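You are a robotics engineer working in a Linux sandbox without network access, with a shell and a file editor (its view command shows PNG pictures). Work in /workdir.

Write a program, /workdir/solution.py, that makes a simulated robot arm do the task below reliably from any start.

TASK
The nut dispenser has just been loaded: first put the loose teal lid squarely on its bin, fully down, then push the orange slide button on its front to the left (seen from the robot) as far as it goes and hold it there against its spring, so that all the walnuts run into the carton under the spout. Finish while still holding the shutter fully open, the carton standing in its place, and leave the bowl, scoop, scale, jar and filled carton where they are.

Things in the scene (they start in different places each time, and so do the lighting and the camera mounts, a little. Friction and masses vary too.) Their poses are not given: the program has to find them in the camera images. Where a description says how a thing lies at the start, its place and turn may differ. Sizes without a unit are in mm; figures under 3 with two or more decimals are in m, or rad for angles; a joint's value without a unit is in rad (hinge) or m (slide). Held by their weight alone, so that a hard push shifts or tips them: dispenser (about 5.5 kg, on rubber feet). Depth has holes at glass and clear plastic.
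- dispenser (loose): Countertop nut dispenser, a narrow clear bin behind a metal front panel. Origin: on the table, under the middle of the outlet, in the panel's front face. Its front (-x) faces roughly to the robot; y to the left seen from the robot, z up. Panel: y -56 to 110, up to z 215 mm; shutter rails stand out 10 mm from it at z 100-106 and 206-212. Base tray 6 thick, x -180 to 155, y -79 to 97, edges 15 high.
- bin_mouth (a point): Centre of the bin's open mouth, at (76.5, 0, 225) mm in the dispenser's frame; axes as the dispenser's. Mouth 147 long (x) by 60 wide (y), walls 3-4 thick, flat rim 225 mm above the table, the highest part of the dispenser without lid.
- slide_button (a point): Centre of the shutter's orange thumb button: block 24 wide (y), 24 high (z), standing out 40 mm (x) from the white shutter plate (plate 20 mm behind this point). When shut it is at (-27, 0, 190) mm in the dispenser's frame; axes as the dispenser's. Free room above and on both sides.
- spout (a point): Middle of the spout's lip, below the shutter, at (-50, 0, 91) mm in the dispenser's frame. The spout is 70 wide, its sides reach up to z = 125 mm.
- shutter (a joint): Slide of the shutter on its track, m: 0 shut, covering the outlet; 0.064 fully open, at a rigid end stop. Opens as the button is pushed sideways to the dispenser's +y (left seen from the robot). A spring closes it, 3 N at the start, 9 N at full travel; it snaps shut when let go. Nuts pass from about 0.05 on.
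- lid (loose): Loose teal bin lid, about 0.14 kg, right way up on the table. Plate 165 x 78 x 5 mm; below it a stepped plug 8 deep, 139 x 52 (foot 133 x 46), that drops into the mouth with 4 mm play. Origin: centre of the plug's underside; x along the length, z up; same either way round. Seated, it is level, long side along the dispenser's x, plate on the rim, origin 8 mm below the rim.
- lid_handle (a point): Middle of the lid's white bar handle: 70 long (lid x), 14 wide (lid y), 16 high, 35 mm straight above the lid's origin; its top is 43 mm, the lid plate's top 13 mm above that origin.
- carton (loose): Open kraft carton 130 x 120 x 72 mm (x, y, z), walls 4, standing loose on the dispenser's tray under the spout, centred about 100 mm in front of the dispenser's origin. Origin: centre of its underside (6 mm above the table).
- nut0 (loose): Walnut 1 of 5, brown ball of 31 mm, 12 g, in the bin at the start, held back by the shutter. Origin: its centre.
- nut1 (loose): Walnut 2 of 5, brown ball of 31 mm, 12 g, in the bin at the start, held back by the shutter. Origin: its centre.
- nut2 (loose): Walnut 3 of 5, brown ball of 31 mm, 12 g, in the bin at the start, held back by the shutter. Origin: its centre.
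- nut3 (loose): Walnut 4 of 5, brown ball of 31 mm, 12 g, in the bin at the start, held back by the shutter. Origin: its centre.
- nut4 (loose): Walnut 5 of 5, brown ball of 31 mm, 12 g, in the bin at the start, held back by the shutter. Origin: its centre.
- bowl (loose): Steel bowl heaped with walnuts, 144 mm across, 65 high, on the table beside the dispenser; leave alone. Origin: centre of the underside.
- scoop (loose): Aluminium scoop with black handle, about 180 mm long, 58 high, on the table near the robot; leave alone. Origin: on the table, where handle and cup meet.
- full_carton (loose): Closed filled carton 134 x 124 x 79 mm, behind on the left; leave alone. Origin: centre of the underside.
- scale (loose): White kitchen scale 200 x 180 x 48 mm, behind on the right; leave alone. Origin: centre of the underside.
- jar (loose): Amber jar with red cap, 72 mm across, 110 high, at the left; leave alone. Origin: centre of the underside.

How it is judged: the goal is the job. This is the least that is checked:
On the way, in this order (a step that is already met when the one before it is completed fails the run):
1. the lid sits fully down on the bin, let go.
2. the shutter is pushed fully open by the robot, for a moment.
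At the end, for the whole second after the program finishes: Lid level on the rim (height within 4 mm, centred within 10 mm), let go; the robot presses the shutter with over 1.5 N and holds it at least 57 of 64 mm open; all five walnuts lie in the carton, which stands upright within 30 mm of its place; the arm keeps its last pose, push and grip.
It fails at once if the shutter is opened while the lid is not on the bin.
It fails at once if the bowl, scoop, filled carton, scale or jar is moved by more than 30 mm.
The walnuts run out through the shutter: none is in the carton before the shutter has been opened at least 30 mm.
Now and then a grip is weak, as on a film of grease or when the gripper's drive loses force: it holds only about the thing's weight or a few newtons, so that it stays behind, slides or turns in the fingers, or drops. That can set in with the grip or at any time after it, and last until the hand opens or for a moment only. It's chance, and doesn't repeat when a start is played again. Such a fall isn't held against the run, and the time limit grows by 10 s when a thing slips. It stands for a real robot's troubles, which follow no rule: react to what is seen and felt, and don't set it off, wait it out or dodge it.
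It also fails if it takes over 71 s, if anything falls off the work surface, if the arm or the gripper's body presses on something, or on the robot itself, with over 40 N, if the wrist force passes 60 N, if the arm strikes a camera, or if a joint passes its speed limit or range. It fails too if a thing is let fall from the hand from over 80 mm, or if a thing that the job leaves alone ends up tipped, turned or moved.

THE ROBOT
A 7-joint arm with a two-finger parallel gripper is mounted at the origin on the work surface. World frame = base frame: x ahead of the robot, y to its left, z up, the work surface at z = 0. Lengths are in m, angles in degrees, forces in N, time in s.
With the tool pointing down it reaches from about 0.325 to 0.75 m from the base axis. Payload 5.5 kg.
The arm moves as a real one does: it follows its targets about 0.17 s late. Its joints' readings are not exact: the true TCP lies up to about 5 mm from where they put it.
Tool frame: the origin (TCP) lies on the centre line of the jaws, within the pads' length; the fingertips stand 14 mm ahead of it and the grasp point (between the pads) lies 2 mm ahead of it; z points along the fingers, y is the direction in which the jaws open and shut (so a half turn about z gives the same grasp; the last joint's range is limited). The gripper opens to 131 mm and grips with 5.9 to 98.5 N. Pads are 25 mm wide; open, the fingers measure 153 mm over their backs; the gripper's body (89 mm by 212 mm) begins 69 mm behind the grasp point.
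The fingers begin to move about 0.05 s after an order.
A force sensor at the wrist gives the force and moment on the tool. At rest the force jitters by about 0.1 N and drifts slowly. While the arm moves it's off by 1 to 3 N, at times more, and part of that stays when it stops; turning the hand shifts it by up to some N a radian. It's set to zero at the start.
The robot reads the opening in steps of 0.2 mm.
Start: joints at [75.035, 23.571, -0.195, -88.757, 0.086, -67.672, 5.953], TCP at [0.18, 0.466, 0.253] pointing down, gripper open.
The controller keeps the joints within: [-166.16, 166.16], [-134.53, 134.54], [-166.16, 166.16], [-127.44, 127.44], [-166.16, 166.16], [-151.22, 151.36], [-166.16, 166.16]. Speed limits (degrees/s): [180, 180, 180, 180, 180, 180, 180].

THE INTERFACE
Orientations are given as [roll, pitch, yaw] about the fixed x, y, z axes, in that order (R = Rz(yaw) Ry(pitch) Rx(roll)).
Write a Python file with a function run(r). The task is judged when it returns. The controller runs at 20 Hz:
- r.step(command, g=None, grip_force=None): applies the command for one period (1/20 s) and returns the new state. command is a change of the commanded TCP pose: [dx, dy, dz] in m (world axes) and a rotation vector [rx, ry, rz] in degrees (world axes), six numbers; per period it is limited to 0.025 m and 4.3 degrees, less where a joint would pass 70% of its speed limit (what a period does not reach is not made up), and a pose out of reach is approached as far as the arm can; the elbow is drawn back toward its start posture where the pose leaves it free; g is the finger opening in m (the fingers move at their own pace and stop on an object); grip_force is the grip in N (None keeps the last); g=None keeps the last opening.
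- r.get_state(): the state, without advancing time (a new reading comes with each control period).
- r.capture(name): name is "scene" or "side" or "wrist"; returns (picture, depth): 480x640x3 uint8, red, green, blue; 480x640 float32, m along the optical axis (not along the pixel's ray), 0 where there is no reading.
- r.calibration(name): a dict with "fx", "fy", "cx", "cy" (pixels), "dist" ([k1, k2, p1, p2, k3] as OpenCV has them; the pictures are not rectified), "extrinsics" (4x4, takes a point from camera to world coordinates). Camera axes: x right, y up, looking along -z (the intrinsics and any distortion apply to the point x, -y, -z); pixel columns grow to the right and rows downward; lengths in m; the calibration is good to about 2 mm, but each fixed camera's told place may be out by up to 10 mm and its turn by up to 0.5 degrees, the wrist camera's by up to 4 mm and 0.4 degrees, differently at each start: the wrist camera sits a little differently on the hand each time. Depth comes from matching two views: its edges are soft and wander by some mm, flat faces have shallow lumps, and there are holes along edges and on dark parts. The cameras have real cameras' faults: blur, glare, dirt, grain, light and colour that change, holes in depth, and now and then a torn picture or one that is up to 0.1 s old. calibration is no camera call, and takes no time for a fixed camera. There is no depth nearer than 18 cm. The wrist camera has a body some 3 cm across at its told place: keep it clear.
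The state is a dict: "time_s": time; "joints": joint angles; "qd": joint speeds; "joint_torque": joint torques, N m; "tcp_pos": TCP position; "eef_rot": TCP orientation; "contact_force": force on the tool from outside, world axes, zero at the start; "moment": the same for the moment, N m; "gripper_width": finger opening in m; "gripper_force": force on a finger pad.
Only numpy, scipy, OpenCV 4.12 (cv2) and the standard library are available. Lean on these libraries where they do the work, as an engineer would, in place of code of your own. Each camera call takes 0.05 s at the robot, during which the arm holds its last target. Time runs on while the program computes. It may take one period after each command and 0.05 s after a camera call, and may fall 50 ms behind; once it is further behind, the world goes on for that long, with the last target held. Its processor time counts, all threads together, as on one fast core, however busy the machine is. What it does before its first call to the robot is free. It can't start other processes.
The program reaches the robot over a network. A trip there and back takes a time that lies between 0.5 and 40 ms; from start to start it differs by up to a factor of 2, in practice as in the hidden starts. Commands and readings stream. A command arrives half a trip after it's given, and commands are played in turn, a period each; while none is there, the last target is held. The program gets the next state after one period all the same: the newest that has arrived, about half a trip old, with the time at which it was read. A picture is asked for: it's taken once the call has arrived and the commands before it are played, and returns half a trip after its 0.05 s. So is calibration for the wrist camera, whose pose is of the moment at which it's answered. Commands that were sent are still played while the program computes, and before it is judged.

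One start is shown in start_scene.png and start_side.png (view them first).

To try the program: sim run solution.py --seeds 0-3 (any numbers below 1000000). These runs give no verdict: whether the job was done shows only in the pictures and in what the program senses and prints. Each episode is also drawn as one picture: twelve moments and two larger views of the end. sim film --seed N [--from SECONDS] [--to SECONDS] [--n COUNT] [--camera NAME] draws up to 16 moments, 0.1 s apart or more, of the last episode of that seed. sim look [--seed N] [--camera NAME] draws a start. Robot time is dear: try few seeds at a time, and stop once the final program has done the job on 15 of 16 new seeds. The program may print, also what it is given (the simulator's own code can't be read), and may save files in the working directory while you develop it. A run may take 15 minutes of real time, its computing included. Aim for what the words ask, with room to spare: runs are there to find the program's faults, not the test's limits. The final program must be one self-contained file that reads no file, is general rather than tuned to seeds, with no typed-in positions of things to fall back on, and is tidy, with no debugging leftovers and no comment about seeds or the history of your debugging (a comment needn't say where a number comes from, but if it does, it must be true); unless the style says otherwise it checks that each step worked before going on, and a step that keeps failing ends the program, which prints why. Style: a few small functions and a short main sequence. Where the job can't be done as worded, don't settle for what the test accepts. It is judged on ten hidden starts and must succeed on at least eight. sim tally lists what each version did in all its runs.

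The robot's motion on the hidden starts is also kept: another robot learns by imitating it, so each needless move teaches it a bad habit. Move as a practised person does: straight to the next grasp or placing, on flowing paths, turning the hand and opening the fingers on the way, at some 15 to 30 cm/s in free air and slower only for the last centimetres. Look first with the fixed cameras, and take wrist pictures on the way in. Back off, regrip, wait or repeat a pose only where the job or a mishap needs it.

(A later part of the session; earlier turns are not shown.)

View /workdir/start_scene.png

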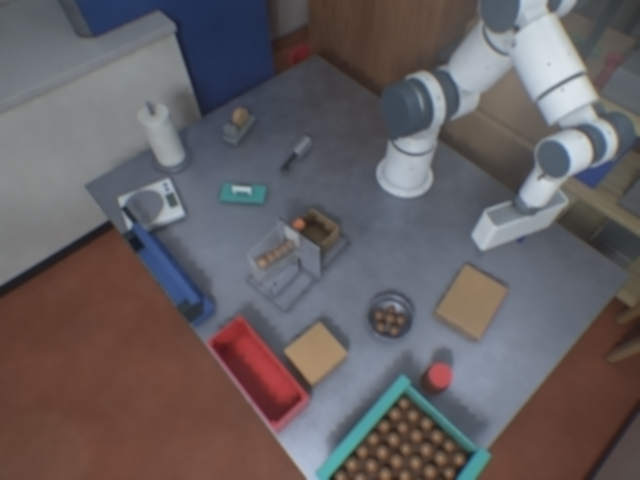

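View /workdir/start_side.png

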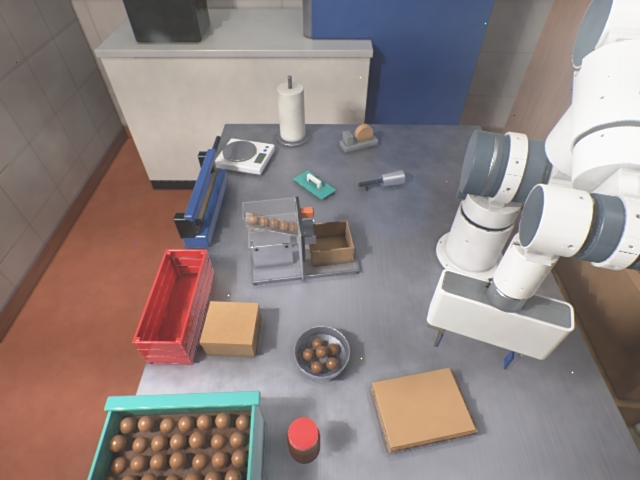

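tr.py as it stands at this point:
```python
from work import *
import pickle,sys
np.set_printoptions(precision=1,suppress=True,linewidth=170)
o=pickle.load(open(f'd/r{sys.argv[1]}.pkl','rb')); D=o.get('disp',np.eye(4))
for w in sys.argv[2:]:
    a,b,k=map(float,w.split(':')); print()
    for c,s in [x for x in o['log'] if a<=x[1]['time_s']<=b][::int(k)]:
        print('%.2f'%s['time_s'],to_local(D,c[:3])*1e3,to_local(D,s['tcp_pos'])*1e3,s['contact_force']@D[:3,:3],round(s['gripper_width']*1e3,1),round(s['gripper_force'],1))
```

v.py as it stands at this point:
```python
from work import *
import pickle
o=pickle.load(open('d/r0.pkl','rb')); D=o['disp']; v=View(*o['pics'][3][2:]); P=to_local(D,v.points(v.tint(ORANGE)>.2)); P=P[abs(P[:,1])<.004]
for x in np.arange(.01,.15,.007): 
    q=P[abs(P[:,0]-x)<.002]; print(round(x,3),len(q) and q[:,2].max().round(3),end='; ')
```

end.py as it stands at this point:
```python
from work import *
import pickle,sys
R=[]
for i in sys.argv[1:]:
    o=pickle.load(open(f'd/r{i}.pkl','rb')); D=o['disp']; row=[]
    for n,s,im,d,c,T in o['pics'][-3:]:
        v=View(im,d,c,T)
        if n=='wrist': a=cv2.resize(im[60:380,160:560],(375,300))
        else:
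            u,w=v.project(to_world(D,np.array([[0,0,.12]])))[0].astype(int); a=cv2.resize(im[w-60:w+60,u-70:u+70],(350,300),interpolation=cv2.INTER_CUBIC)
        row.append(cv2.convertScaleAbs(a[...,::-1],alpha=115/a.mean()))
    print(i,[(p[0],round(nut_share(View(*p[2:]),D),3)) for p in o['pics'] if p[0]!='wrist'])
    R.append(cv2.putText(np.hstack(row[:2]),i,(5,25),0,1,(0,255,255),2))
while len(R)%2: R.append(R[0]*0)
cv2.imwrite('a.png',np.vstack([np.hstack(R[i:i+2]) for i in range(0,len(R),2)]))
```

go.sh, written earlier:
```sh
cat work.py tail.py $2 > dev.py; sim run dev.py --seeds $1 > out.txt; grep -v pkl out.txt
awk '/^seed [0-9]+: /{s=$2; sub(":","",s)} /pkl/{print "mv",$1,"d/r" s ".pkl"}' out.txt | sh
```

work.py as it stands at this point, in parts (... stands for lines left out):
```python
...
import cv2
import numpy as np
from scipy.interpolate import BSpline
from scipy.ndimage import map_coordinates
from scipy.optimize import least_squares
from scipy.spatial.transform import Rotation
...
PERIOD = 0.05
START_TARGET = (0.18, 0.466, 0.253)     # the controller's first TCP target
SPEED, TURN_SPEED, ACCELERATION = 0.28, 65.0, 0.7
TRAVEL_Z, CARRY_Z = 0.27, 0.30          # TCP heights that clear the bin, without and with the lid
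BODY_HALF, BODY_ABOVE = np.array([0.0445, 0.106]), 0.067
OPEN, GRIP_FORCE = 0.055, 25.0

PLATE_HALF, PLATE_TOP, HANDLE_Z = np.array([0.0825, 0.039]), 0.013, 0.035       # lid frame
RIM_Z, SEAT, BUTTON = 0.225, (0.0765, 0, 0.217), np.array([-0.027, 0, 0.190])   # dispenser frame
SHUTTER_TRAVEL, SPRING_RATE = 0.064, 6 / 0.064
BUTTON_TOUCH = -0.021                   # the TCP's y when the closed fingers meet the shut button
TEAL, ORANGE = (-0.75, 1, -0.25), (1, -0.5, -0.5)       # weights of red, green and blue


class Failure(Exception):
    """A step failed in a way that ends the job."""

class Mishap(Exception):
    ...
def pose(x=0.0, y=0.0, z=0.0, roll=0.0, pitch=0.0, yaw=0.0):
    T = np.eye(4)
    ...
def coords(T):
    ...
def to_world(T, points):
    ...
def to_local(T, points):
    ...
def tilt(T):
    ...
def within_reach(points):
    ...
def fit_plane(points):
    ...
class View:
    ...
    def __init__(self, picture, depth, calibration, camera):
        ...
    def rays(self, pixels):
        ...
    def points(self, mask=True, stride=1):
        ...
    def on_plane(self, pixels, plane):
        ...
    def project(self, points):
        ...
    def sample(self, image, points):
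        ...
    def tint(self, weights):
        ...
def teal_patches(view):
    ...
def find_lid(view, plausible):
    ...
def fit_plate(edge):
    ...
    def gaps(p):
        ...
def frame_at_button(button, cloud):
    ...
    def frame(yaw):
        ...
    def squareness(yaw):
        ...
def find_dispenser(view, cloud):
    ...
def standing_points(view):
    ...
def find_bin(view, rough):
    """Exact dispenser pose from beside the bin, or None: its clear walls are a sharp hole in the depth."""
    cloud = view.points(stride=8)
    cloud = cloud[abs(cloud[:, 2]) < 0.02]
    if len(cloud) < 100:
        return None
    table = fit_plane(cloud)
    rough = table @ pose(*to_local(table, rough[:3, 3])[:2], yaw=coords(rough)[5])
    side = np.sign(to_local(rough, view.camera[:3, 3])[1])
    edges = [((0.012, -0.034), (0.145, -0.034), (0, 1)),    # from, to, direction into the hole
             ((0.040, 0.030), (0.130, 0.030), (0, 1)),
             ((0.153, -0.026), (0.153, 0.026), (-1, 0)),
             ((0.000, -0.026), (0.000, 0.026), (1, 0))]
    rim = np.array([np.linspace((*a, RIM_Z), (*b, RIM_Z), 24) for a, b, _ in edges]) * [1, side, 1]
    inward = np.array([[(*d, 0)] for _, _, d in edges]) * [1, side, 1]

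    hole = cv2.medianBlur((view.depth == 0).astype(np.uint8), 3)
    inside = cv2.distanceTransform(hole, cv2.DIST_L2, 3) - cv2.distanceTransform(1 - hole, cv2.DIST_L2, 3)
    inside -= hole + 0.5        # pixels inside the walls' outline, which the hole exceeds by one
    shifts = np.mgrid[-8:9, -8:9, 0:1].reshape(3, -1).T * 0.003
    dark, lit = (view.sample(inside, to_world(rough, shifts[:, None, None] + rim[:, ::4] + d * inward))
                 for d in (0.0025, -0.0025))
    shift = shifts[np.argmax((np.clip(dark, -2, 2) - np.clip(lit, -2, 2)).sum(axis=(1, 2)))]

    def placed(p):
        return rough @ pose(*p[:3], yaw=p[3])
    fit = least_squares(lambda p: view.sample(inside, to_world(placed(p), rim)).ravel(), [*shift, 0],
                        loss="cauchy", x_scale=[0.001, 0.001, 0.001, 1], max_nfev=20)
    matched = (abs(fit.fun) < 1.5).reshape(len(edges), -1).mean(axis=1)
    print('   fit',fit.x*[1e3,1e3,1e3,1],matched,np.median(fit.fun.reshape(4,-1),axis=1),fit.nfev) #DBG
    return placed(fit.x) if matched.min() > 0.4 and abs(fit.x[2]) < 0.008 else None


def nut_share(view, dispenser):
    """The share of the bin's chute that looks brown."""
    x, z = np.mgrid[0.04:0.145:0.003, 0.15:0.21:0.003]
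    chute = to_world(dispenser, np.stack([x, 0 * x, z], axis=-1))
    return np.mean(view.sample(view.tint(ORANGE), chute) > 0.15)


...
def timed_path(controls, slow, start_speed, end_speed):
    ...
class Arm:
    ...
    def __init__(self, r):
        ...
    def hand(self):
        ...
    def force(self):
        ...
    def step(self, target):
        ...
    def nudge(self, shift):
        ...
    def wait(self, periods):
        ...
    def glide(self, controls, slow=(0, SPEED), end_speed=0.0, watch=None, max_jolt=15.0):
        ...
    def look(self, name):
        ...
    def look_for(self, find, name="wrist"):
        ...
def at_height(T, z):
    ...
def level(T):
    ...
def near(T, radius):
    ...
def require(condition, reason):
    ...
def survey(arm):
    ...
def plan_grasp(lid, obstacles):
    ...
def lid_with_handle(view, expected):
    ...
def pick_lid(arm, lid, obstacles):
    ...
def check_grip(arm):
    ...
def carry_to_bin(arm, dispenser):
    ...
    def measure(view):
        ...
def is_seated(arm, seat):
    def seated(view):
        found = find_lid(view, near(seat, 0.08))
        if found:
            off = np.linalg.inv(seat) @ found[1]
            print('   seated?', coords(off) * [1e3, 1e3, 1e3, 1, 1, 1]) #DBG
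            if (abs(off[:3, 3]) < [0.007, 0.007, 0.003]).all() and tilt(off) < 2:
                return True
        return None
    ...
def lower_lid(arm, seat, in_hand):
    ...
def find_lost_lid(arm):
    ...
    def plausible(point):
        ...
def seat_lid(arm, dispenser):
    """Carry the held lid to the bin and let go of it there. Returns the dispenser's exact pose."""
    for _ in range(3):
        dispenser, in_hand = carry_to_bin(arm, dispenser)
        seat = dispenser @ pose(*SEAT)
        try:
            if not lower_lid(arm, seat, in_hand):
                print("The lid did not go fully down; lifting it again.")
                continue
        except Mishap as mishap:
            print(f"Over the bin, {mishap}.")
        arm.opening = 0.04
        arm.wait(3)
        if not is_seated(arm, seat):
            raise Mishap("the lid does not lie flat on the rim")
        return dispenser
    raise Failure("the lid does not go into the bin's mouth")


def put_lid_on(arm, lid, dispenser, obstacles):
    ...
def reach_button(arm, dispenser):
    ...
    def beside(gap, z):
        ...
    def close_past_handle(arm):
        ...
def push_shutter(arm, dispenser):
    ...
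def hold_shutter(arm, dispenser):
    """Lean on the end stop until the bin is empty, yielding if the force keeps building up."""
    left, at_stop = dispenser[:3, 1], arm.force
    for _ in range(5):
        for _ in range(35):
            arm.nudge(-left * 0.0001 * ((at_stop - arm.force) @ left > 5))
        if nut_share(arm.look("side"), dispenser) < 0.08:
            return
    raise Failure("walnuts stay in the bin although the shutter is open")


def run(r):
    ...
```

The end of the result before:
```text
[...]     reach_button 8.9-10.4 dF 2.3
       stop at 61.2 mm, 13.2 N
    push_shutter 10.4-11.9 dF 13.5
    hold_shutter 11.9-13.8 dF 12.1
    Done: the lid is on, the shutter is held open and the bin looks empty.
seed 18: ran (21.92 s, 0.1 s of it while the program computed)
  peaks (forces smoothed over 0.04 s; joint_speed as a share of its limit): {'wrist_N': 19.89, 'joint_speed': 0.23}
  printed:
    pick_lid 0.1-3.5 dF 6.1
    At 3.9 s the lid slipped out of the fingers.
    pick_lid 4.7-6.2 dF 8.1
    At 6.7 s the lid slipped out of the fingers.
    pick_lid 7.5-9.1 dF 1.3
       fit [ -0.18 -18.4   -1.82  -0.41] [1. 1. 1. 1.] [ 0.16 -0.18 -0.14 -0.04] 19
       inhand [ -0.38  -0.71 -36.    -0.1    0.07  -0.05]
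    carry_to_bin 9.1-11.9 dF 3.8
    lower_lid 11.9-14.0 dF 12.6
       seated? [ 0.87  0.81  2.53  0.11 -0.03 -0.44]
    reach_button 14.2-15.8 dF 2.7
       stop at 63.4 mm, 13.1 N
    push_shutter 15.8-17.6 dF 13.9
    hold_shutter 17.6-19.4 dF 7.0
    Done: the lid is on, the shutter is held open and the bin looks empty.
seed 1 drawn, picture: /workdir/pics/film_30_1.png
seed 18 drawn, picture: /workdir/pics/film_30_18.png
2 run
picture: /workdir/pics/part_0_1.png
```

```bash
cd /workdir; python3 tr.py 18 3.1:4.2:1 5.9:6.8:1 8.8:9.3:1 17.3:20.5:4; python3 tr.py 1 3.5:4.3:1 10.4:15:2; sim film --seed 18 --from 2.9 --to 9.2 --n 16 --camera side
```

View /workdir/pics/part_0_1.png

```text

3.10 [-116.9  433.9   46.6] [-116.   433.6   59.7] [1.3 2.5 0.4] 55.0 0.0
3.15 [-117.1  434.1   44.2] [-116.   434.    55.9] [1.6 1.7 0.5] 55.0 0.0
3.20 [-117.1  434.2   43.4] [-116.2  434.3   52.1] [1.5 2.  0.5] 55.0 0.0
3.25 [-117.1  434.2   43.7] [-116.6  434.4   48.6] [1.6 2.2 0.6] 55.0 0.0
3.30 [-117.1  434.2   44. ] [-117.1  434.4   45.8] [0.9 2.2 0. ] 52.3 0.0
3.35 [-117.1  434.2   44.3] [-117.4  434.3   44.2] [ 1.1  2.1 -0.3] 44.0 0.0
3.40 [-117.1  434.2   44.6] [-117.3  434.5   43.8] [1.  2.3 0.5] 33.3 0.0
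3.45 [-117.1  434.2   44.9] [-116.9  434.7   43.8] [1.5 2.2 0.9] 22.0 0.0
3.50 [-117.1  434.2   45.2] [-116.8  434.6   43.6] [0.5 2.4 5.7] 14.3 24.9
3.55 [-117.1  434.2   46.7] [-116.8  434.6   43.6] [0.7 2.1 6.7] 14.3 24.9
3.60 [-117.1  434.2   48.7] [-116.9  434.7   43.5] [-0.2  2.1 11.3] 14.3 25.1
3.65 [-117.1  434.2   52.9] [-116.8  434.7   43.5] [-1.3  1.3 14.3] 14.3 25.2
3.70 [-117.2  434.2   58.9] [-116.7  434.2   43.1] [1.6 2.1 1.5] 14.5 10.6
3.75 [-117.2  434.2   66.6] [-116.9  433.    44. ] [ 1.8  1.6 -0.9] 14.1 9.1
3.80 [-117.2  434.2   76. ] [-117.4  431.4   47.2] [ 1.5  1.8 -1.6] 13.9 8.9
3.85 [-117.2  434.2   87.1] [-118.1  429.6   52.2] [ 1.2  1.3 -0.9] 13.9 8.8
3.90 [-117.2  434.2  100. ] [-119.   430.3   59.6] [ 1.1  0.9 -1.1] 7.1 0.0
3.95 [-117.2  434.2  100.8] [-119.9  432.9   69.3] [ 0.6  2.  -1. ] 2.6 0.0
4.00 [-117.2  434.2  103.2] [-120.3  435.    79.9] [1.  2.5 0.6] 4.4 0.0
4.05 [-117.3  434.2  107.2] [-119.7  436.6   89.3] [0.7 3.4 2.1] 12.9 0.0
4.10 [-117.3  434.2  112.8] [-119.   436.7   95.5] [1.9 3.5 1.5] 23.6 0.0
4.15 [-117.3  434.2  120. ] [-118.7  435.3   99.6] [ 1.4  2.7 -0.1] 34.8 0.0
4.20 [-117.3  434.2  127.2] [-118.4  433.8  103.6] [ 2.5  1.9 -1.1] 46.1 0.0

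5.93 [-118.2  431.2   36.4] [-117.7  431.8   45.5] [1.5 2.  0.2] 55.0 0.0
5.98 [-118.2  431.2   36.7] [-117.9  431.7   41.9] [ 1.5  2.1 -0.2] 55.0 0.0
6.03 [-118.2  431.2   37. ] [-118.2  431.5   39. ] [ 1.4  2.4 -0.9] 52.3 0.0
6.08 [-118.2  431.2   37.3] [-118.4  431.3   37.3] [ 1.2  2.  -0.8] 44.0 0.0
6.13 [-118.2  431.2   37.6] [-118.2  431.4   36.8] [ 1.3  1.6 -0.4] 33.3 0.0
6.18 [-118.2  431.2   37.9] [-117.9  431.7   37. ] [1.4 1.9 0.1] 22.0 0.0
6.23 [-118.2  431.2   38.2] [-117.8  431.8   37. ] [0.6 2.5 7.8] 13.9 25.0
6.28 [-118.2  431.2   39.7] [-117.8  431.8   37. ] [0.9 2.  3.4] 13.9 25.0
6.33 [-118.2  431.2   41.7] [-117.8  431.8   37. ] [0.6 1.8 5.4] 13.9 25.0
6.38 [-118.2  431.2   46. ] [-117.8  431.8   37. ] [0.2 1.2 7.6] 13.9 25.0
6.43 [-118.2  431.2   52. ] [-117.8  431.8   36.8] [2.2 2.3 0.8] 13.9 10.5
6.48 [-118.2  431.2   59.8] [-119.   430.7   37. ] [ 1.7  2.  -1.7] 14.1 5.3
6.53 [-118.2  431.2   69.2] [-120.1  429.4   40.1] [ 1.3  1.6 -1.9] 14.1 4.9
6.58 [-118.2  431.2   80.4] [-120.6  428.8   45.7] [ 1.5  2.2 -1.8] 13.9 4.9
6.63 [-118.3  431.2   93.3] [-121.   428.    53.2] [ 1.4  0.9 -1.4] 13.7 4.7
6.68 [-118.3  431.2  107.2] [-120.4  428.4   63. ] [1.4 1.8 0.2] 5.1 0.0
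6.73 [-118.3  431.2  108. ] [-119.6  429.    74.4] [ 2.1  2.1 -0.9] 1.8 0.0
6.78 [-118.3  431.2  110.4] [-119.   429.5   86.3] [1.  2.4 0.5] 4.0 0.0

8.82 [-118.9  427.6   36.4] [-117.8  427.9   45.2] [ 2.4  1.9 -0.6] 55.0 0.0
8.87 [-118.9  427.6   36.7] [-118.2  427.9   41.7] [ 1.8  2.  -1.1] 55.0 0.0
8.92 [-118.9  427.6   37. ] [-118.8  427.9   38.8] [ 1.4  1.9 -1. ] 52.3 0.0
8.97 [-118.9  427.6   37.3] [-119.2  427.8   37.1] [ 1.6  1.7 -0.6] 44.0 0.0
9.02 [-118.9  427.6   37.6] [-119.1  428.    36.7] [ 1.4  1.7 -0.3] 33.3 0.0
9.07 [-118.9  427.6   37.9] [-118.8  428.2   36.9] [1.5 2.1 0.1] 22.0 0.0
9.12 [-118.9  427.6   38.2] [-118.6  428.3   37. ] [ 2.   2.  -0.6] 13.9 25.0
9.17 [-118.9  427.6   39.7] [-118.6  428.2   37. ] [1.5 2.3 1.6] 13.9 25.0
9.22 [-118.9  427.6   41.7] [-118.7  428.3   37. ] [1.4 1.9 1.6] 13.9 25.0
9.27 [-118.9  427.6   45.9] [-118.7  428.3   37. ] [1.6 1.9 0.9] 13.9 25.0

17.30 [-34.   46.1 192.3] [-35.4  40.9 191. ] [ 5.2 -7.5  2.7] 0.4 4.8
17.50 [-34.   47.7 192.3] [-35.5  42.3 190.8] [ 5.5 -9.3  2.6] 0.4 5.8
17.70 [-34.   48.5 192.3] [-35.5  42.5 190.8] [  6.3 -13.7   2.1] 0.4 8.1
17.90 [-34.   48.5 192.3] [-35.5  42.5 190.8] [  6.3 -15.6   2.4] 0.4 9.0
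18.10 [-34.   48.4 192.3] [-35.5  42.6 190.8] [  6.4 -16.5   2.8] 0.4 9.5
18.30 [-34.   48.  192.3] [-35.5  42.6 190.8] [  6.  -17.1   3.2] 0.4 9.6
18.50 [-34.   47.6 192.3] [-35.5  42.6 190.8] [  6.  -16.9   3.4] 0.4 9.6
18.70 [-34.   47.2 192.3] [-35.5  42.6 190.8] [  5.9 -16.6   3.9] 0.4 9.6
18.90 [-34.   46.8 192.3] [-35.5  42.6 190.8] [  5.9 -16.9   4.1] 0.4 9.6
19.10 [-34.   46.4 192.3] [-35.5  42.6 190.8] [  5.9 -16.8   4.2] 0.4 9.7
19.30 [-34.   46.  192.3] [-35.5  42.6 190.8] [  5.7 -16.7   4.4] 0.4 9.7
19.57 [-34.   45.9 192.3] [-35.5  42.6 190.8] [  6.  -16.7   4.5] 0.4 9.7
19.77 [-34.   45.9 192.3] [-35.5  42.6 190.8] [  5.8 -16.9   5.2] 0.4 9.7
19.97 [-34.   45.9 192.3] [-35.5  42.6 190.8] [  5.6 -16.3   5.9] 0.4 9.5
20.17 [-34.   45.9 192.3] [-35.5  42.5 190.8] [  5.6 -15.1   5.8] 0.4 8.8
20.37 [-34.   45.9 192.3] [-35.5  42.5 190.8] [  4.6 -14.7   5.4] 0.4 8.6

3.52 [ 66.2 371.9  43.7] [ 66.  371.4  52.3] [-8.4  3.8 -0.6] 55.0 0.0
3.57 [ 66.2 371.9  44. ] [ 66.1 371.7  48.8] [-8.   3.7 -1.7] 55.0 0.0
3.62 [ 66.2 371.9  44.3] [ 65.9 371.8  45.9] [-7.5  3.6 -1.7] 52.3 0.0
3.67 [ 66.2 371.9  44.6] [ 65.8 371.9  44.3] [-8.1  3.8 -1.6] 44.0 0.0
3.72 [ 66.2 371.9  44.9] [ 66.1 372.   43.9] [-8.   3.5 -0.9] 33.3 0.0
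3.77 [ 66.2 371.9  45.2] [ 66.4 371.9  43.8] [-8.4  2.9  1.2] 22.0 0.9
3.82 [ 66.2 371.9  45.5] [ 66.4 371.8  43.4] [-9.7  3.   5.5] 14.5 25.1
3.87 [ 66.2 371.9  46.9] [ 66.6 371.9  43.3] [-9.8  3.8 10.1] 14.5 25.2
3.92 [ 66.2 371.9  48.9] [ 66.6 371.9  43.3] [-11.8   3.7  15.1] 14.5 25.3
3.97 [ 66.2 371.9  53.1] [ 66.9 371.9  43.3] [-10.5   3.1  12. ] 14.5 25.3
4.02 [ 66.2 371.9  59. ] [ 66.9 371.9  43.5] [-6.9  4.2  3.4] 14.3 24.8
4.07 [ 66.2 371.9  66.7] [ 65.  370.9  43.8] [-6.4  4.8 -2.7] 14.3 24.2
4.12 [ 66.1 371.9  76. ] [ 61.5 369.2  45.2] [-9.   2.6 -4.3] 14.3 24.3
4.17 [ 66.1 372.   87. ] [ 60.9 369.1  50.3] [-8.9  3.3 -4.2] 14.3 24.3
4.22 [ 66.1 372.   99.7] [ 62.1 369.8  58.3] [-7.3  3.3 -2.6] 14.3 24.2
4.27 [ 66.1 372.  113.5] [ 62.7 370.1  67.3] [-6.8  3.2 -2.7] 14.3 24.2

10.40 [-34.  -31.4 194. ] [-31.9 -36.4 210.4] [-4.7  0.3 -0.3] 0.4 0.0
10.50 [-34.  -25.5 193.1] [-32.9 -33.8 200.8] [-4.6 -0.1 -0.6] 0.4 0.0
10.60 [-34.  -18.5 193.1] [-33.6 -29.4 195.2] [-4.5 -0.2 -0.7] 0.4 0.0
10.70 [-34.  -11.5 193.1] [-33.4 -23.4 193.9] [-5.8 -4.3  2.8] 0.4 2.0
10.80 [-34.   -4.5 193.1] [-33.3 -17.6 193.3] [-5.7 -3.7  4.5] 0.4 2.4
10.90 [-34.    2.5 193.1] [-33.3 -10.2 192.5] [-4.7 -4.6  5.9] 0.4 2.7
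11.00 [-34.    9.5 193.1] [-33.4  -3.1 191.8] [-4.8 -5.9  6.3] 0.4 3.1
11.10 [-34.   16.5 193.1] [-33.5   3.8 191.3] [-4.8 -6.1  7.1] 0.4 3.4
11.20 [-34.   23.5 193.1] [-33.5  10.3 191. ] [-4.4 -6.6  8.4] 0.4 3.8
11.30 [-34.   29.7 193.1] [-33.6  17.  190.6] [-4.4 -6.8  8.1] 0.4 4.1
11.40 [-34.   34.6 193.1] [-33.6  23.7 190.7] [-3.5 -7.8  6.3] 0.4 4.3
11.50 [-34.   38.1 193.1] [-33.6  29.3 190.7] [-3.7 -8.3  5.9] 0.4 4.6
11.60 [-34.   40.6 193.1] [-33.6  33.6 190.7] [-3.8 -8.3  5.8] 0.4 4.7
11.70 [-34.   42.3 193.1] [-33.6  36.7 190.7] [-3.5 -9.   4.9] 0.4 4.8
11.80 [-34.   43.5 193.1] [-33.7  38.9 190.6] [-2.7 -9.2  2.1] 0.4 4.8
11.90 [-34.   44.3 193.1] [-33.9  40.2 190.6] [ -1.9 -11.8   0.5] 0.4 6.1
12.00 [-34.   44.7 193.1] [-34.1  40.3 190.6] [ -1.5 -14.3  -1.6] 0.4 7.0
12.10 [-34.   44.7 193.1] [-34.2  40.4 190.8] [ -1.3 -14.7  -2.1] 0.4 7.5
12.20 [-34.   44.7 193.1] [-34.2  40.5 190.8] [ -0.4 -15.   -3.7] 0.4 7.5
12.30 [-34.   44.7 193.1] [-34.2  40.5 190.8] [  0.  -15.4  -4.3] 0.4 7.8
12.40 [-34.   44.7 193.1] [-34.3  40.5 190.8] [  0.6 -15.9  -5.4] 0.4 7.8
12.50 [-34.   44.7 193.1] [-34.3  40.5 190.8] [  1.3 -15.8  -6.7] 0.4 7.8
12.60 [-34.   44.7 193.1] [-34.3  40.5 190.9] [  1.9 -16.   -7.6] 0.4 7.8
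12.70 [-34.   44.7 193.1] [-34.3  40.5 190.9] [  2.5 -16.1  -8.5] 0.4 7.8
12.80 [-34.   44.7 193.1] [-34.6  41.1 190.9] [  1.3 -14.   -7.2] 0.4 6.9
12.90 [-34.   44.7 193.1] [-34.6  41.2 190.9] [  1.8 -13.9  -7.9] 0.4 6.9
13.00 [-34.   44.7 193.1] [-34.7  41.2 190.9] [  2.5 -14.3  -9.1] 0.4 6.9
13.10 [-34.   44.7 193.1] [-34.7  41.2 190.9] [  3.3 -14.4 -10.1] 0.4 6.9
13.20 [-34.   44.7 193.1] [-34.8  41.2 191. ] [  3.1 -14.4  -9.9] 0.4 6.9
13.30 [-34.   44.7 193.1] [-34.8  41.2 191. ] [  3.2 -14.   -9.1] 0.4 6.9
13.40 [-34.   44.7 193.1] [-34.9  41.2 191.1] [  3.4 -14.1  -9.1] 0.4 6.8
13.50 [-34.   44.7 193.1] [-34.9  41.2 191.1] [  3.7 -14.   -9. ] 0.4 6.8
13.60 [-34.   44.7 193.1] [-35.   41.2 191.2] [  3.9 -14.   -9.1] 0.4 6.8
13.70 [-34.   44.7 193.1] [-35.1  41.2 191.2] [  3.7 -14.   -8.9] 0.4 6.8
13.87 [-34.   44.7 193.1] [-35.1  41.2 191.3] [  3.6 -14.  -10. ] 0.4 6.8
13.97 [-34.   44.7 193.1] [-35.2  41.2 191.3] [  2.9 -14.2 -10.2] 0.4 6.8
14.07 [-34.   44.7 193.1] [-35.2  41.2 191.4] [  2.5 -14.1  -9.4] 0.4 6.8
14.17 [-34.   44.7 193.1] [-35.2  41.2 191.4] [  2.8 -14.2 -10.1] 0.4 6.8
14.27 [-34.   44.7 193.1] [-35.3  41.2 191.5] [  2.5 -14.1  -9.8] 0.4 6.8
14.37 [-34.   44.7 193.1] [-35.3  41.2 191.5] [  2.2 -14.  -10.4] 0.4 6.8
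14.47 [-34.   44.7 193.1] [-35.3  41.2 191.6] [  2.  -13.9 -10.9] 0.4 6.8
14.57 [-34.   44.7 193.1] [-35.4  41.2 191.6] [  1.6 -14.  -10.7] 0.4 6.8
14.67 [-34.   44.7 193.1] [-35.4  41.2 191.7] [  1.9 -14.1 -10.9] 0.4 6.8
14.77 [-34.   44.7 193.1] [-35.4  41.2 191.7] [  1.8 -14.  -10.8] 0.4 6.8
picture: /workdir/pics/part_1_18.png
```

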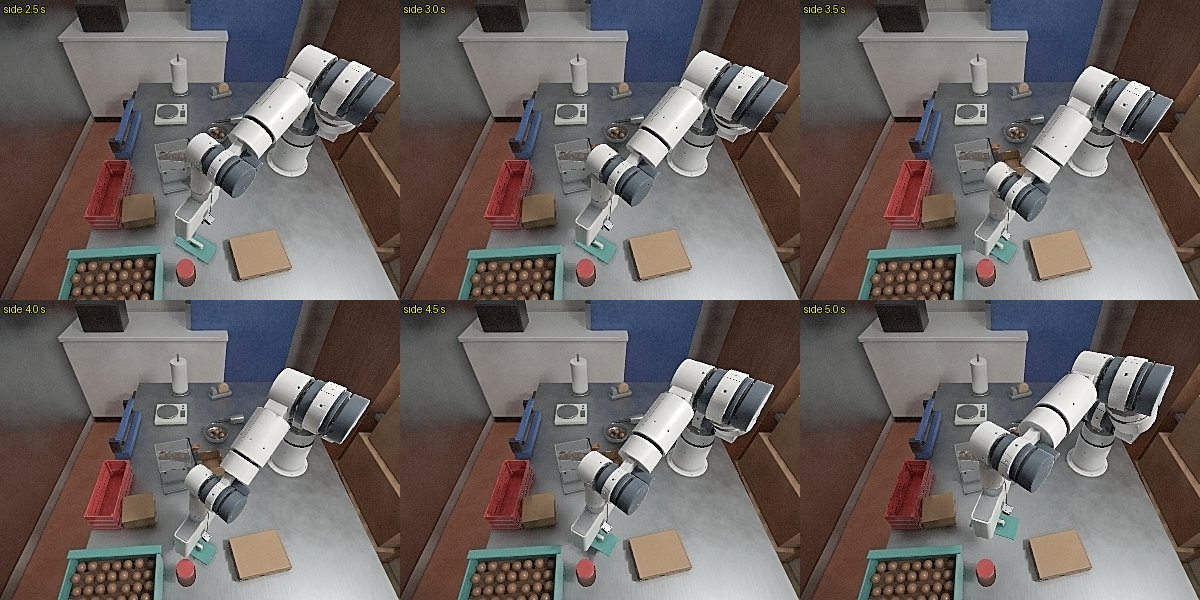

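```bash
cd /workdir; python3 - <<'E'
s=open('work.py').read()
def rep(a,b):
    global s
    assert a in s,a
    s=s.replace(a,b)
rep('''    return placed(fit.x) if matched.min() > 0.4 and abs(fit.x[2]) < 0.008 else None
''','''    if matched.min() < 0.4 or abs(fit.x[2]) > 0.006:
        return None
    x, y, z, yaw = fit.x
    return placed([x, y, z / 2 + 0.001, yaw])       # the mean of outline and table reads 1 mm low
''')
rep('''    x, z = np.mgrid[0.04:0.145:0.003, 0.15:0.21:0.003]
    chute = to_world(dispenser, np.stack([x, 0 * x, z], axis=-1))''','''    x, up = np.mgrid[0.03:0.14:0.003, -0.006:0.010:0.003]
    chute = to_world(dispenser, np.stack([x, 0 * x, 0.132 + 0.42 * x + up], axis=-1))''')
rep('"""The share of the bin\'s chute that looks brown."""','"""How much of the walnuts\' row, on the bin\'s sloping chute, looks brown."""')
rep('''            arm.nudge(-left * 0.0001 * ((at_stop - arm.force) @ left > 5))
''','''            extra = (at_stop - arm.force) @ left
            arm.nudge(left * (0.00015 if extra < 0.5 else -0.0001 if extra > 5 else 0))
''')
rep("Lean on the end stop until the bin is empty, yielding if the force keeps building up.","Lean on the end stop with a few newtons to spare until the bin is empty.")
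rep("[0.007, 0.007, 0.003]).all() and tilt(off) < 2","[0.007, 0.007, 0.0025]).all() and tilt(off) < 1.3")
open('work.py','w').write(s)
E
cat > v.py <<'E'
from work import *
import pickle
for i in range(20):
    o=pickle.load(open(f'd/g{i}.pkl','rb')); v=View(*o['side'][0],o['side'][1],o['side'][1]['extrinsics'])
    print(round(nut_share(v,find_dispenser(v,standing_points(v))),2),end=' ')
E
python3 v.py; sh go.sh 8,12,15,19; python3 end.py 1 18 8 12 15 19
```

View /workdir/a.png

```text
0.88 0.68 0.91 1.0 1.0 0.74 0.73 0.79 0.9 0.92 0.87 0.92 0.17 0.72 0.93 0.98 0.96 0.77 0.94 0.93 seed 8: ran (18.93 s, 0.11 s of it while the program computed)
  peaks (forces smoothed over 0.04 s; joint_speed as a share of its limit): {'wrist_N': 18.38, 'joint_speed': 0.23}
  printed:
    pick_lid 0.1-5.5 dF 10.3
       fit [ 8.37  0.8  -0.1   0.35] [1. 1. 1. 1.] [0.01 0.02 0.05 0.02] 20
       inhand [ -0.61   1.44 -37.03  -0.11   0.2   -0.4 ]
    carry_to_bin 5.5-8.8 dF 16.2
    lower_lid 8.8-11.2 dF 8.9
       seated? [-0.02 -0.12 -0.09 -0.1   0.12  0.13]
    reach_button 11.4-13.1 dF 2.6
       stop at 62.4 mm, 12.1 N
    push_shutter 13.1-14.6 dF 13.3
    hold_shutter 14.6-16.4 dF 7.4
    Done: the lid is on, the shutter is held open and the bin looks empty.
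seed 12: ran (18.53 s, 0.11 s of it while the program computed)
  peaks (forces smoothed over 0.04 s; joint_speed as a share of its limit): {'wrist_N': 19.31, 'joint_speed': 0.3}
  printed:
    pick_lid 0.1-5.3 dF 3.0
       fit [  2.12 -11.01   0.79  -0.52] [1. 1. 1. 1.] [ 0.02  0.05 -0.09 -0.01] 13
       inhand [ -0.81   0.51 -36.14   0.43  -0.05   0.18]
    carry_to_bin 5.3-8.2 dF 18.2
    lower_lid 8.2-10.6 dF 7.7
       seated? [ 0.09 -0.28 -0.54 -0.13 -0.06  0.06]
    reach_button 10.8-12.4 dF 2.9
       stop at 62.5 mm, 13.5 N
    push_shutter 12.4-14.2 dF 13.8
    hold_shutter 14.2-16.0 dF 6.6
    Done: the lid is on, the shutter is held open and the bin looks empty.
seed 15: ran (17.47 s, 0.12 s of it while the program computed)
  peaks (forces smoothed over 0.04 s; joint_speed as a share of its limit): {'wrist_N': 17.54, 'joint_speed': 0.3}
  printed:
    pick_lid 0.1-5.0 dF 4.2
       fit [ 8.33 -2.55 -0.45  0.54] [1. 1. 1. 1.] [ 0.04 -0.01 -0.11 -0.01] 17
       inhand [ -0.92   3.9  -35.81   0.4    0.26   0.2 ]
    carry_to_bin 5.0-7.7 dF 17.2
    lower_lid 7.7-9.9 dF 9.1
       seated? [ 0.02  0.19 -0.06  0.19 -0.11 -0.1 ]
    reach_button 10.2-11.7 dF 2.0
       stop at 59.3 mm, 12.9 N
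    push_shutter 11.7-13.2 dF 14.3
    hold_shutter 13.2-15.0 dF 4.6
    Done: the lid is on, the shutter is held open and the bin looks empty.
seed 19: ran (16.58 s, 0.16 s of it while the program computed)
  peaks (forces smoothed over 0.04 s; joint_speed as a share of its limit): {'wrist_N': 19.23, 'joint_speed': 0.26}
  printed:
    pick_lid 0.1-3.8 dF 3.3
       fit [  1.98 -10.98   0.16  -0.66] [1. 1. 1. 1.] [ 0.14 -0.12 -0.05 -0.09] 16
       inhand [  0.35   1.84 -38.62  -0.1   -0.21  -0.03]
    carry_to_bin 3.8-6.5 dF 16.5
    lower_lid 6.5-8.9 dF 11.1
       seated? [-0.13  0.23 -0.39  0.22 -0.06  0.09]
    reach_button 9.1-10.7 dF 2.8
       stop at 60.9 mm, 13.3 N
    push_shutter 10.7-12.3 dF 13.3
    hold_shutter 12.3-14.1 dF 6.9
    Done: the lid is on, the shutter is held open and the bin looks empty.
seed 8 drawn, picture: /workdir/pics/film_34_8.png
seed 12 drawn, picture: /workdir/pics/film_34_12.png
seed 15 drawn, picture: /workdir/pics/film_34_15.png
seed 19 drawn, picture: /workdir/pics/film_34_19.png
4 run
1 [('side', np.float64(0.928)), ('scene', np.float64(0.392)), ('side', np.float64(0.0)), ('side', np.float64(0.0)), ('scene', np.float64(0.0))]
18 [('side', np.float64(0.27)), ('scene', np.float64(0.0)), ('side', np.float64(0.0)), ('side', np.float64(0.0)), ('scene', np.float64(0.0))]
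8 [('side', np.float64(0.468)), ('scene', np.float64(0.27)), ('side', np.float64(0.0)), ('side', np.float64(0.0)), ('scene', np.float64(0.0))]
12 [('side', np.float64(0.68)), ('scene', np.float64(0.0)), ('side', np.float64(0.0)), ('side', np.float64(0.0)), ('scene', np.float64(0.0))]
15 [('side', np.float64(0.928)), ('scene', np.float64(0.0)), ('side', np.float64(0.0)), ('side', np.float64(0.0)), ('scene', np.float64(0.0))]
19 [('side', np.float64(0.775)), ('scene', np.float64(0.0)), ('side', np.float64(0.0)), ('side', np.float64(0.0)), ('scene', np.float64(0.0))]
```

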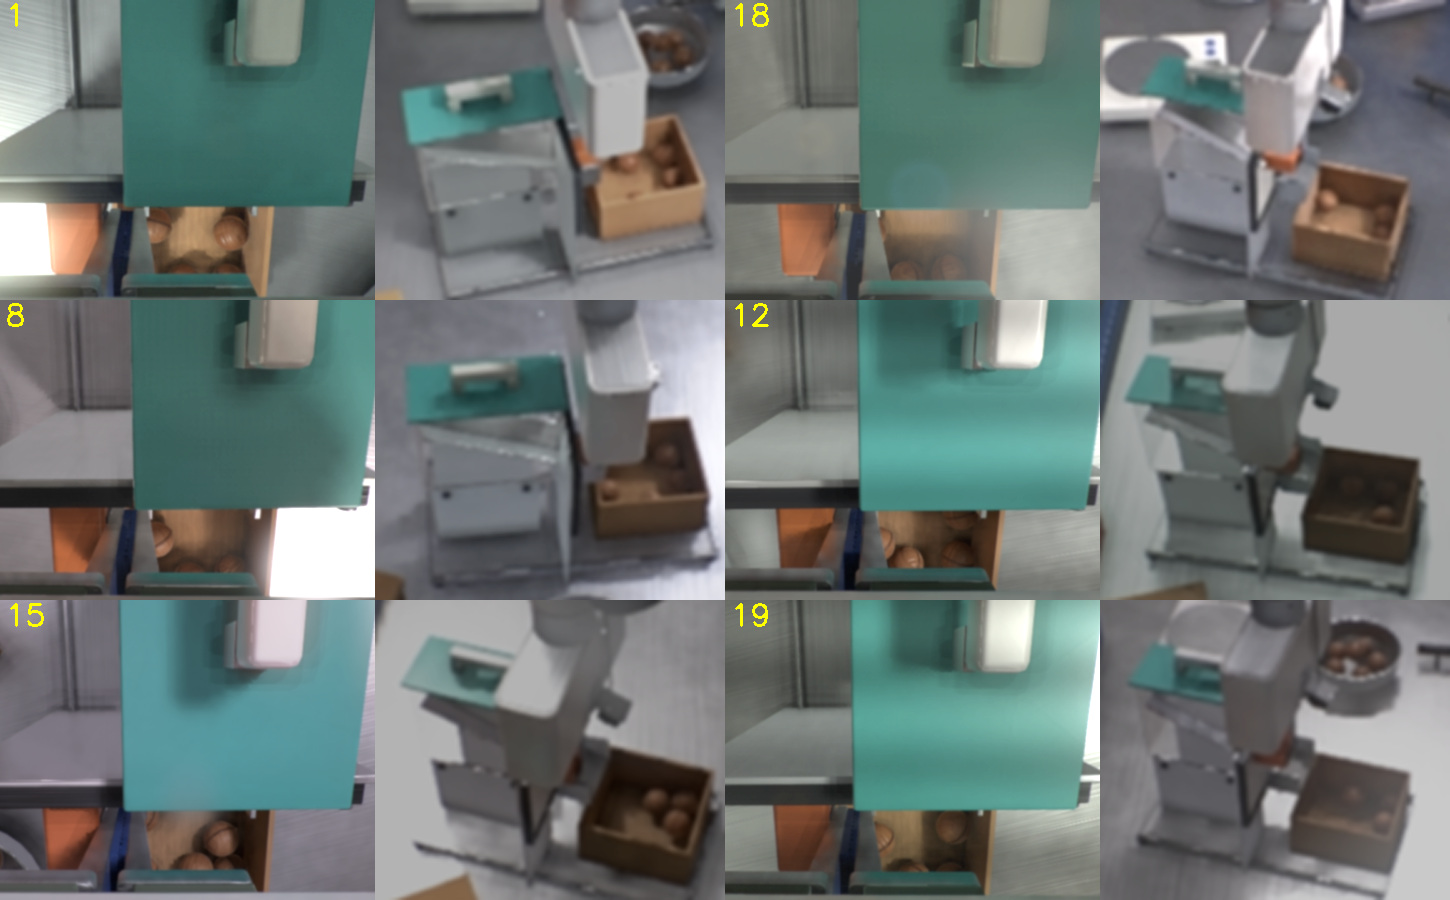

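```bash
cd /workdir; python3 - <<'E'
s=open('work.py').read()
def rep(a,b):
    global s
    assert a in s,a
    s=s.replace(a,b)
rep('''        return dispenser
    raise''','''        camera_offset = (in_hand @ pose(z=HANDLE_Z))[1, 3]      # the handle was midway between the jaws
        return dispenser @ pose(y=-camera_offset)
    raise''')
rep("BUTTON_TOUCH = -0.021","BUTTON_TOUCH = -0.022")
open('work.py','w').write(s)
s=open('tail.py').read()
rep("a.look(n)\n","""a.look(n)
        if any(m[0]=='hold_shutter' for m in LOG['marks']):
            D=level(LOG['disp']); a.glide([D@pose(-.034,-.04,.193)],slow=(1,.15)); a.glide([D@pose(-.034,-.04,.3),D@pose(-.17,0,.25)]); a.wait(3); LOG['top']=_look(a,'wrist').rgb
""")
open('tail.py','w').write(s)
E
cat > f1.py <<'E'
_ll=lower_lid; N=[0]
def lower_lid(a,seat,h):
    N[0]+=1
    return _ll(a,seat,h@pose(y=[0,.006,.011,0][N[0]]))
E
cat > f2.py <<'E'
_cg=check_grip; N=[0]
def check_grip(a):
    if not N[0] and 'disp' in LOG and abs(to_local(LOG['disp'],a.hand[:3,3])[1])<.03: a.opening=.03; N[0]=1
    elif 0<N[0]<5:
        N[0]+=1
        if N[0]==5: a.opening=0.
    _cg(a)
E
sed "s/'disp' in LOG and .*<.03:/a.hand[2,3]>.27:/" f2.py > f3.py
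sh go.sh 3 f1.py; sh go.sh 10 f2.py; sh go.sh 14 f3.py
```

```text
seed 3: ran (25.77 s, 0.11 s of it while the program computed)
  peaks (forces smoothed over 0.04 s; joint_speed as a share of its limit): {'wrist_N': 21.56, 'joint_speed': 0.25}
  printed:
    pick_lid 0.1-3.7 dF 7.5
       fit [-1.52 -4.6  -0.12  0.28] [1. 1. 1. 1.] [ 0.09 -0.09 -0.05 -0.01] 20
       inhand [  1.52   0.02 -36.72  -0.07  -0.13   0.06]
    carry_to_bin 3.7-6.3 dF 13.3
       seated? [ 0.42 -5.71  3.36 -0.21  0.08  0.02]
       seated? [ 0.63 -5.84  3.3  -0.27  0.02  0.01]
       seated? [ 0.69 -5.9   3.45 -0.48  0.17 -0.01]
    lower_lid 6.3-8.4 dF 12.4
    The lid did not go fully down; lifting it again.
       fit [-0.65 -0.97 -0.45 -0.14] [1. 1. 1. 1.] [ 0.11  0.   -0.06 -0.04] 14
       inhand [  1.62   0.27 -36.68   0.05  -0.12   0.07]
    carry_to_bin 8.4-9.8 dF 18.4
       seated? [  0.69 -11.38   7.01  -0.26  -0.02  -0.02]
       seated? [  0.7  -11.46   7.11  -0.25   0.07  -0.05]
       seated? [  0.7  -11.39   6.86  -0.05  -0.1   -0.05]
    lower_lid 9.8-11.5 dF 7.8
    The lid did not go fully down; lifting it again.
       fit [ 0.2   0.24 -0.36  0.09] [1. 1. 1. 1.] [ 0.09 -0.09 -0.01 -0.02] 16
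       inhand [  1.62   0.26 -36.55   0.12   0.07   0.07]
    carry_to_bin 11.5-12.8 dF 17.3
    lower_lid 12.8-15.3 dF 8.5
       seated? [ 0.34  0.22 -0.59 -0.    0.01 -0.03]
    reach_button 15.6-17.2 dF 2.6
       stop at 65.5 mm, 12.9 N
    push_shutter 17.2-19.2 dF 14.9
    hold_shutter 19.2-21.0 dF 9.0
    Done: the lid is on, the shutter is held open and the bin looks empty.
seed 3 drawn, picture: /workdir/pics/film_35_3.png
1 run
seed 10: ran (17.34 s, 0.1 s of it while the program computed)
  peaks (forces smoothed over 0.04 s; joint_speed as a share of its limit): {'wrist_N': 18.01, 'joint_speed': 0.28}
  printed:
    pick_lid 0.1-3.5 dF 4.7
       fit [ -1.16 -16.43   0.65  -2.8 ] [1.   1.   1.   0.96] [ 0.01 -0.01  0.02 -0.01] 18
       inhand [ -0.29   2.39 -40.92  -0.04  -0.07   0.34]
    carry_to_bin 3.5-6.0 dF 16.4
    Over the bin, the lid slipped out of the fingers.
       seated? [ 0.34  1.   -0.77  0.05  0.05  0.05]
    reach_button 7.3-8.8 dF 2.1
       stop at 64.1 mm, 13.1 N
    push_shutter 8.8-10.8 dF 13.2
    hold_shutter 10.8-12.6 dF 4.9
    Done: the lid is on, the shutter is held open and the bin looks empty.
seed 10 drawn, picture: /workdir/pics/film_36_10.png
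1 run
seed 14: ran (10.02 s, 0.09 s of it while the program computed)
  peaks (forces smoothed over 0.04 s; joint_speed as a share of its limit): {'wrist_N': 11.82, 'joint_speed': 0.32}
  printed:
    pick_lid 0.1-3.4 dF 2.2
    At 5.2 s the lid slipped out of the fingers.
    Stopped: the wrist camera does not show the lid with its handle up.
seed 14 drawn, picture: /workdir/pics/film_37_14.png
1 run
```

View /workdir/pics/film_37_14.png

```bash
cd /workdir; cat > lp.py <<'E'
from work import *
import pickle,sys
np.set_printoptions(precision=1,suppress=True,linewidth=170)
o=pickle.load(open(f'd/r{sys.argv[1]}.pkl','rb'))
for p in o['pics']:
    v=View(*p[2:]); l=find_lid(v,lambda q:within_reach(q) and np.linalg.norm(q[:2]-p[1]['tcp_pos'][:2])<.35)
    print(p[0],round(p[1]['time_s'],2),p[1]['tcp_pos']*1e3,l and (round(l[0]*1e3),coords(l[1])*[1e3,1e3,1e3,1,1,1]))
E
python3 lp.py 14
```

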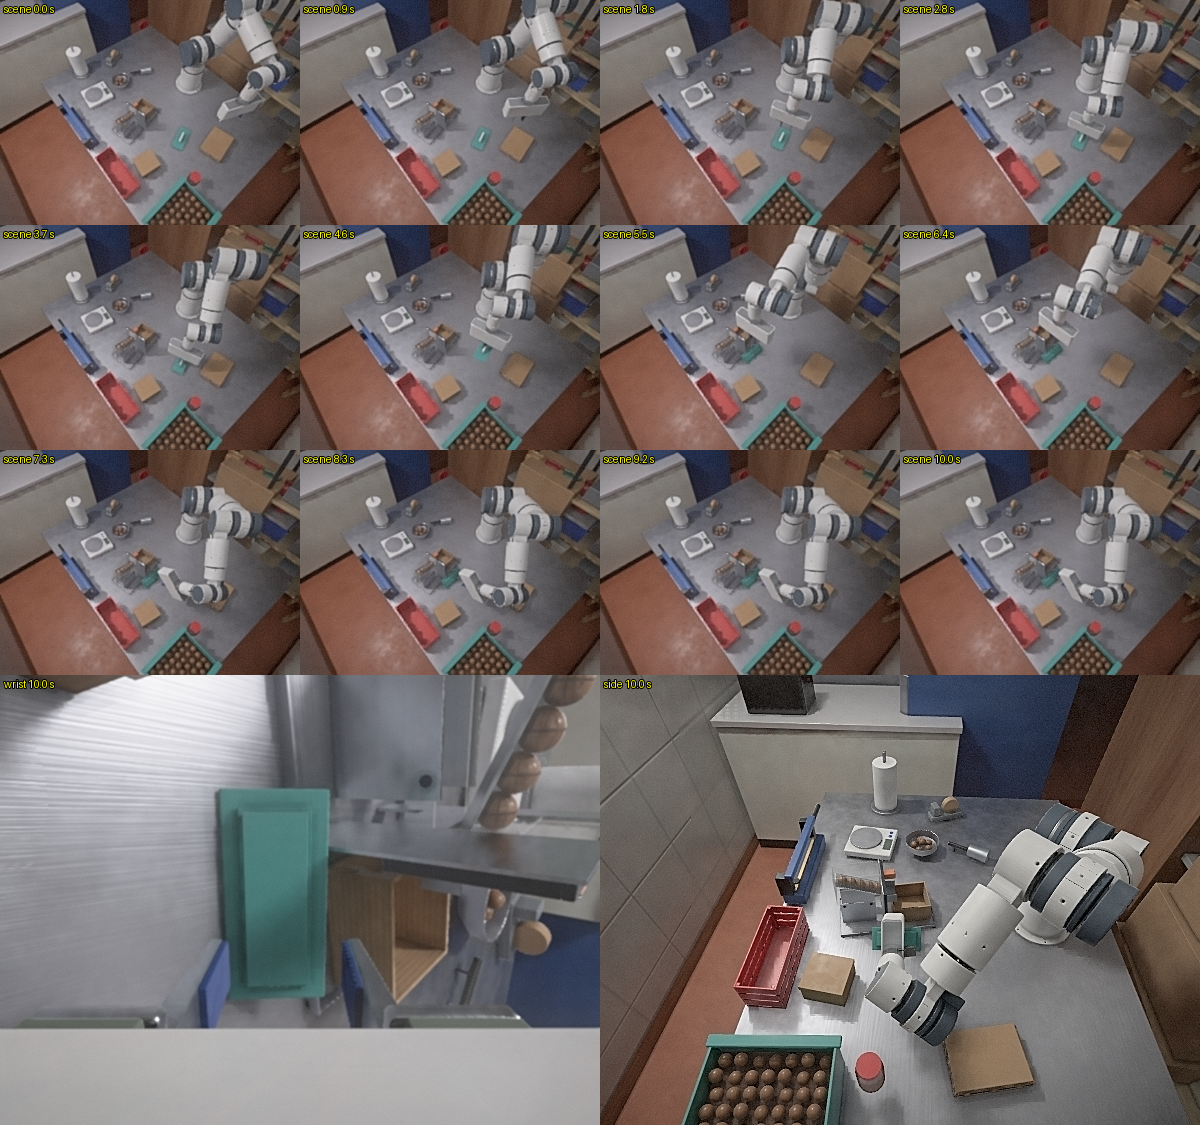

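```text
side 0.07 [178.4 463.5 250.1] (3, array([403.9, 311.9,  -2.9,   0. ,   0. ,  22.7]))
scene 0.14 [178.4 463.5 250.2] (7, array([397.1, 327.5,  -5.6,   0. ,   0. ,  22.5]))
wrist 2.25 [406.5 311.8 136.2] (0, array([396.9, 312.5,  -4.1,   0.3,   0.1,  21.9]))
wrist 5.97 [535.8 169.1 336.6] (2, array([508.4, 121.4,  28. , -40.4,   0.5,   2.2]))
wrist 7.38 [506.8 216.4 125.3] (1, array([508.2, 125.3,  22.5, -42.9,   0.1,   2.4]))
wrist 7.45 [506.1 216.7 122.7] (1, array([507.9, 125.7,  22.7, -43.2,   0.3,   2.5]))
wrist 7.52 [505.9 216.8 121.7] (1, array([508.4, 125.9,  23.8, -43.2,   0.1,   2.7]))
wrist 8.58 [505.7 217.6 120.9] (1, array([508.3, 125.6,  23.7, -43.5,   0.2,   2.5]))
side 8.65 [505.6 217.2 120.8] None
scene 8.72 [505.6 216.9 120.7] (6, array([511.9, 144.9,  21.3,   0. ,   0. ,   2.9]))
```

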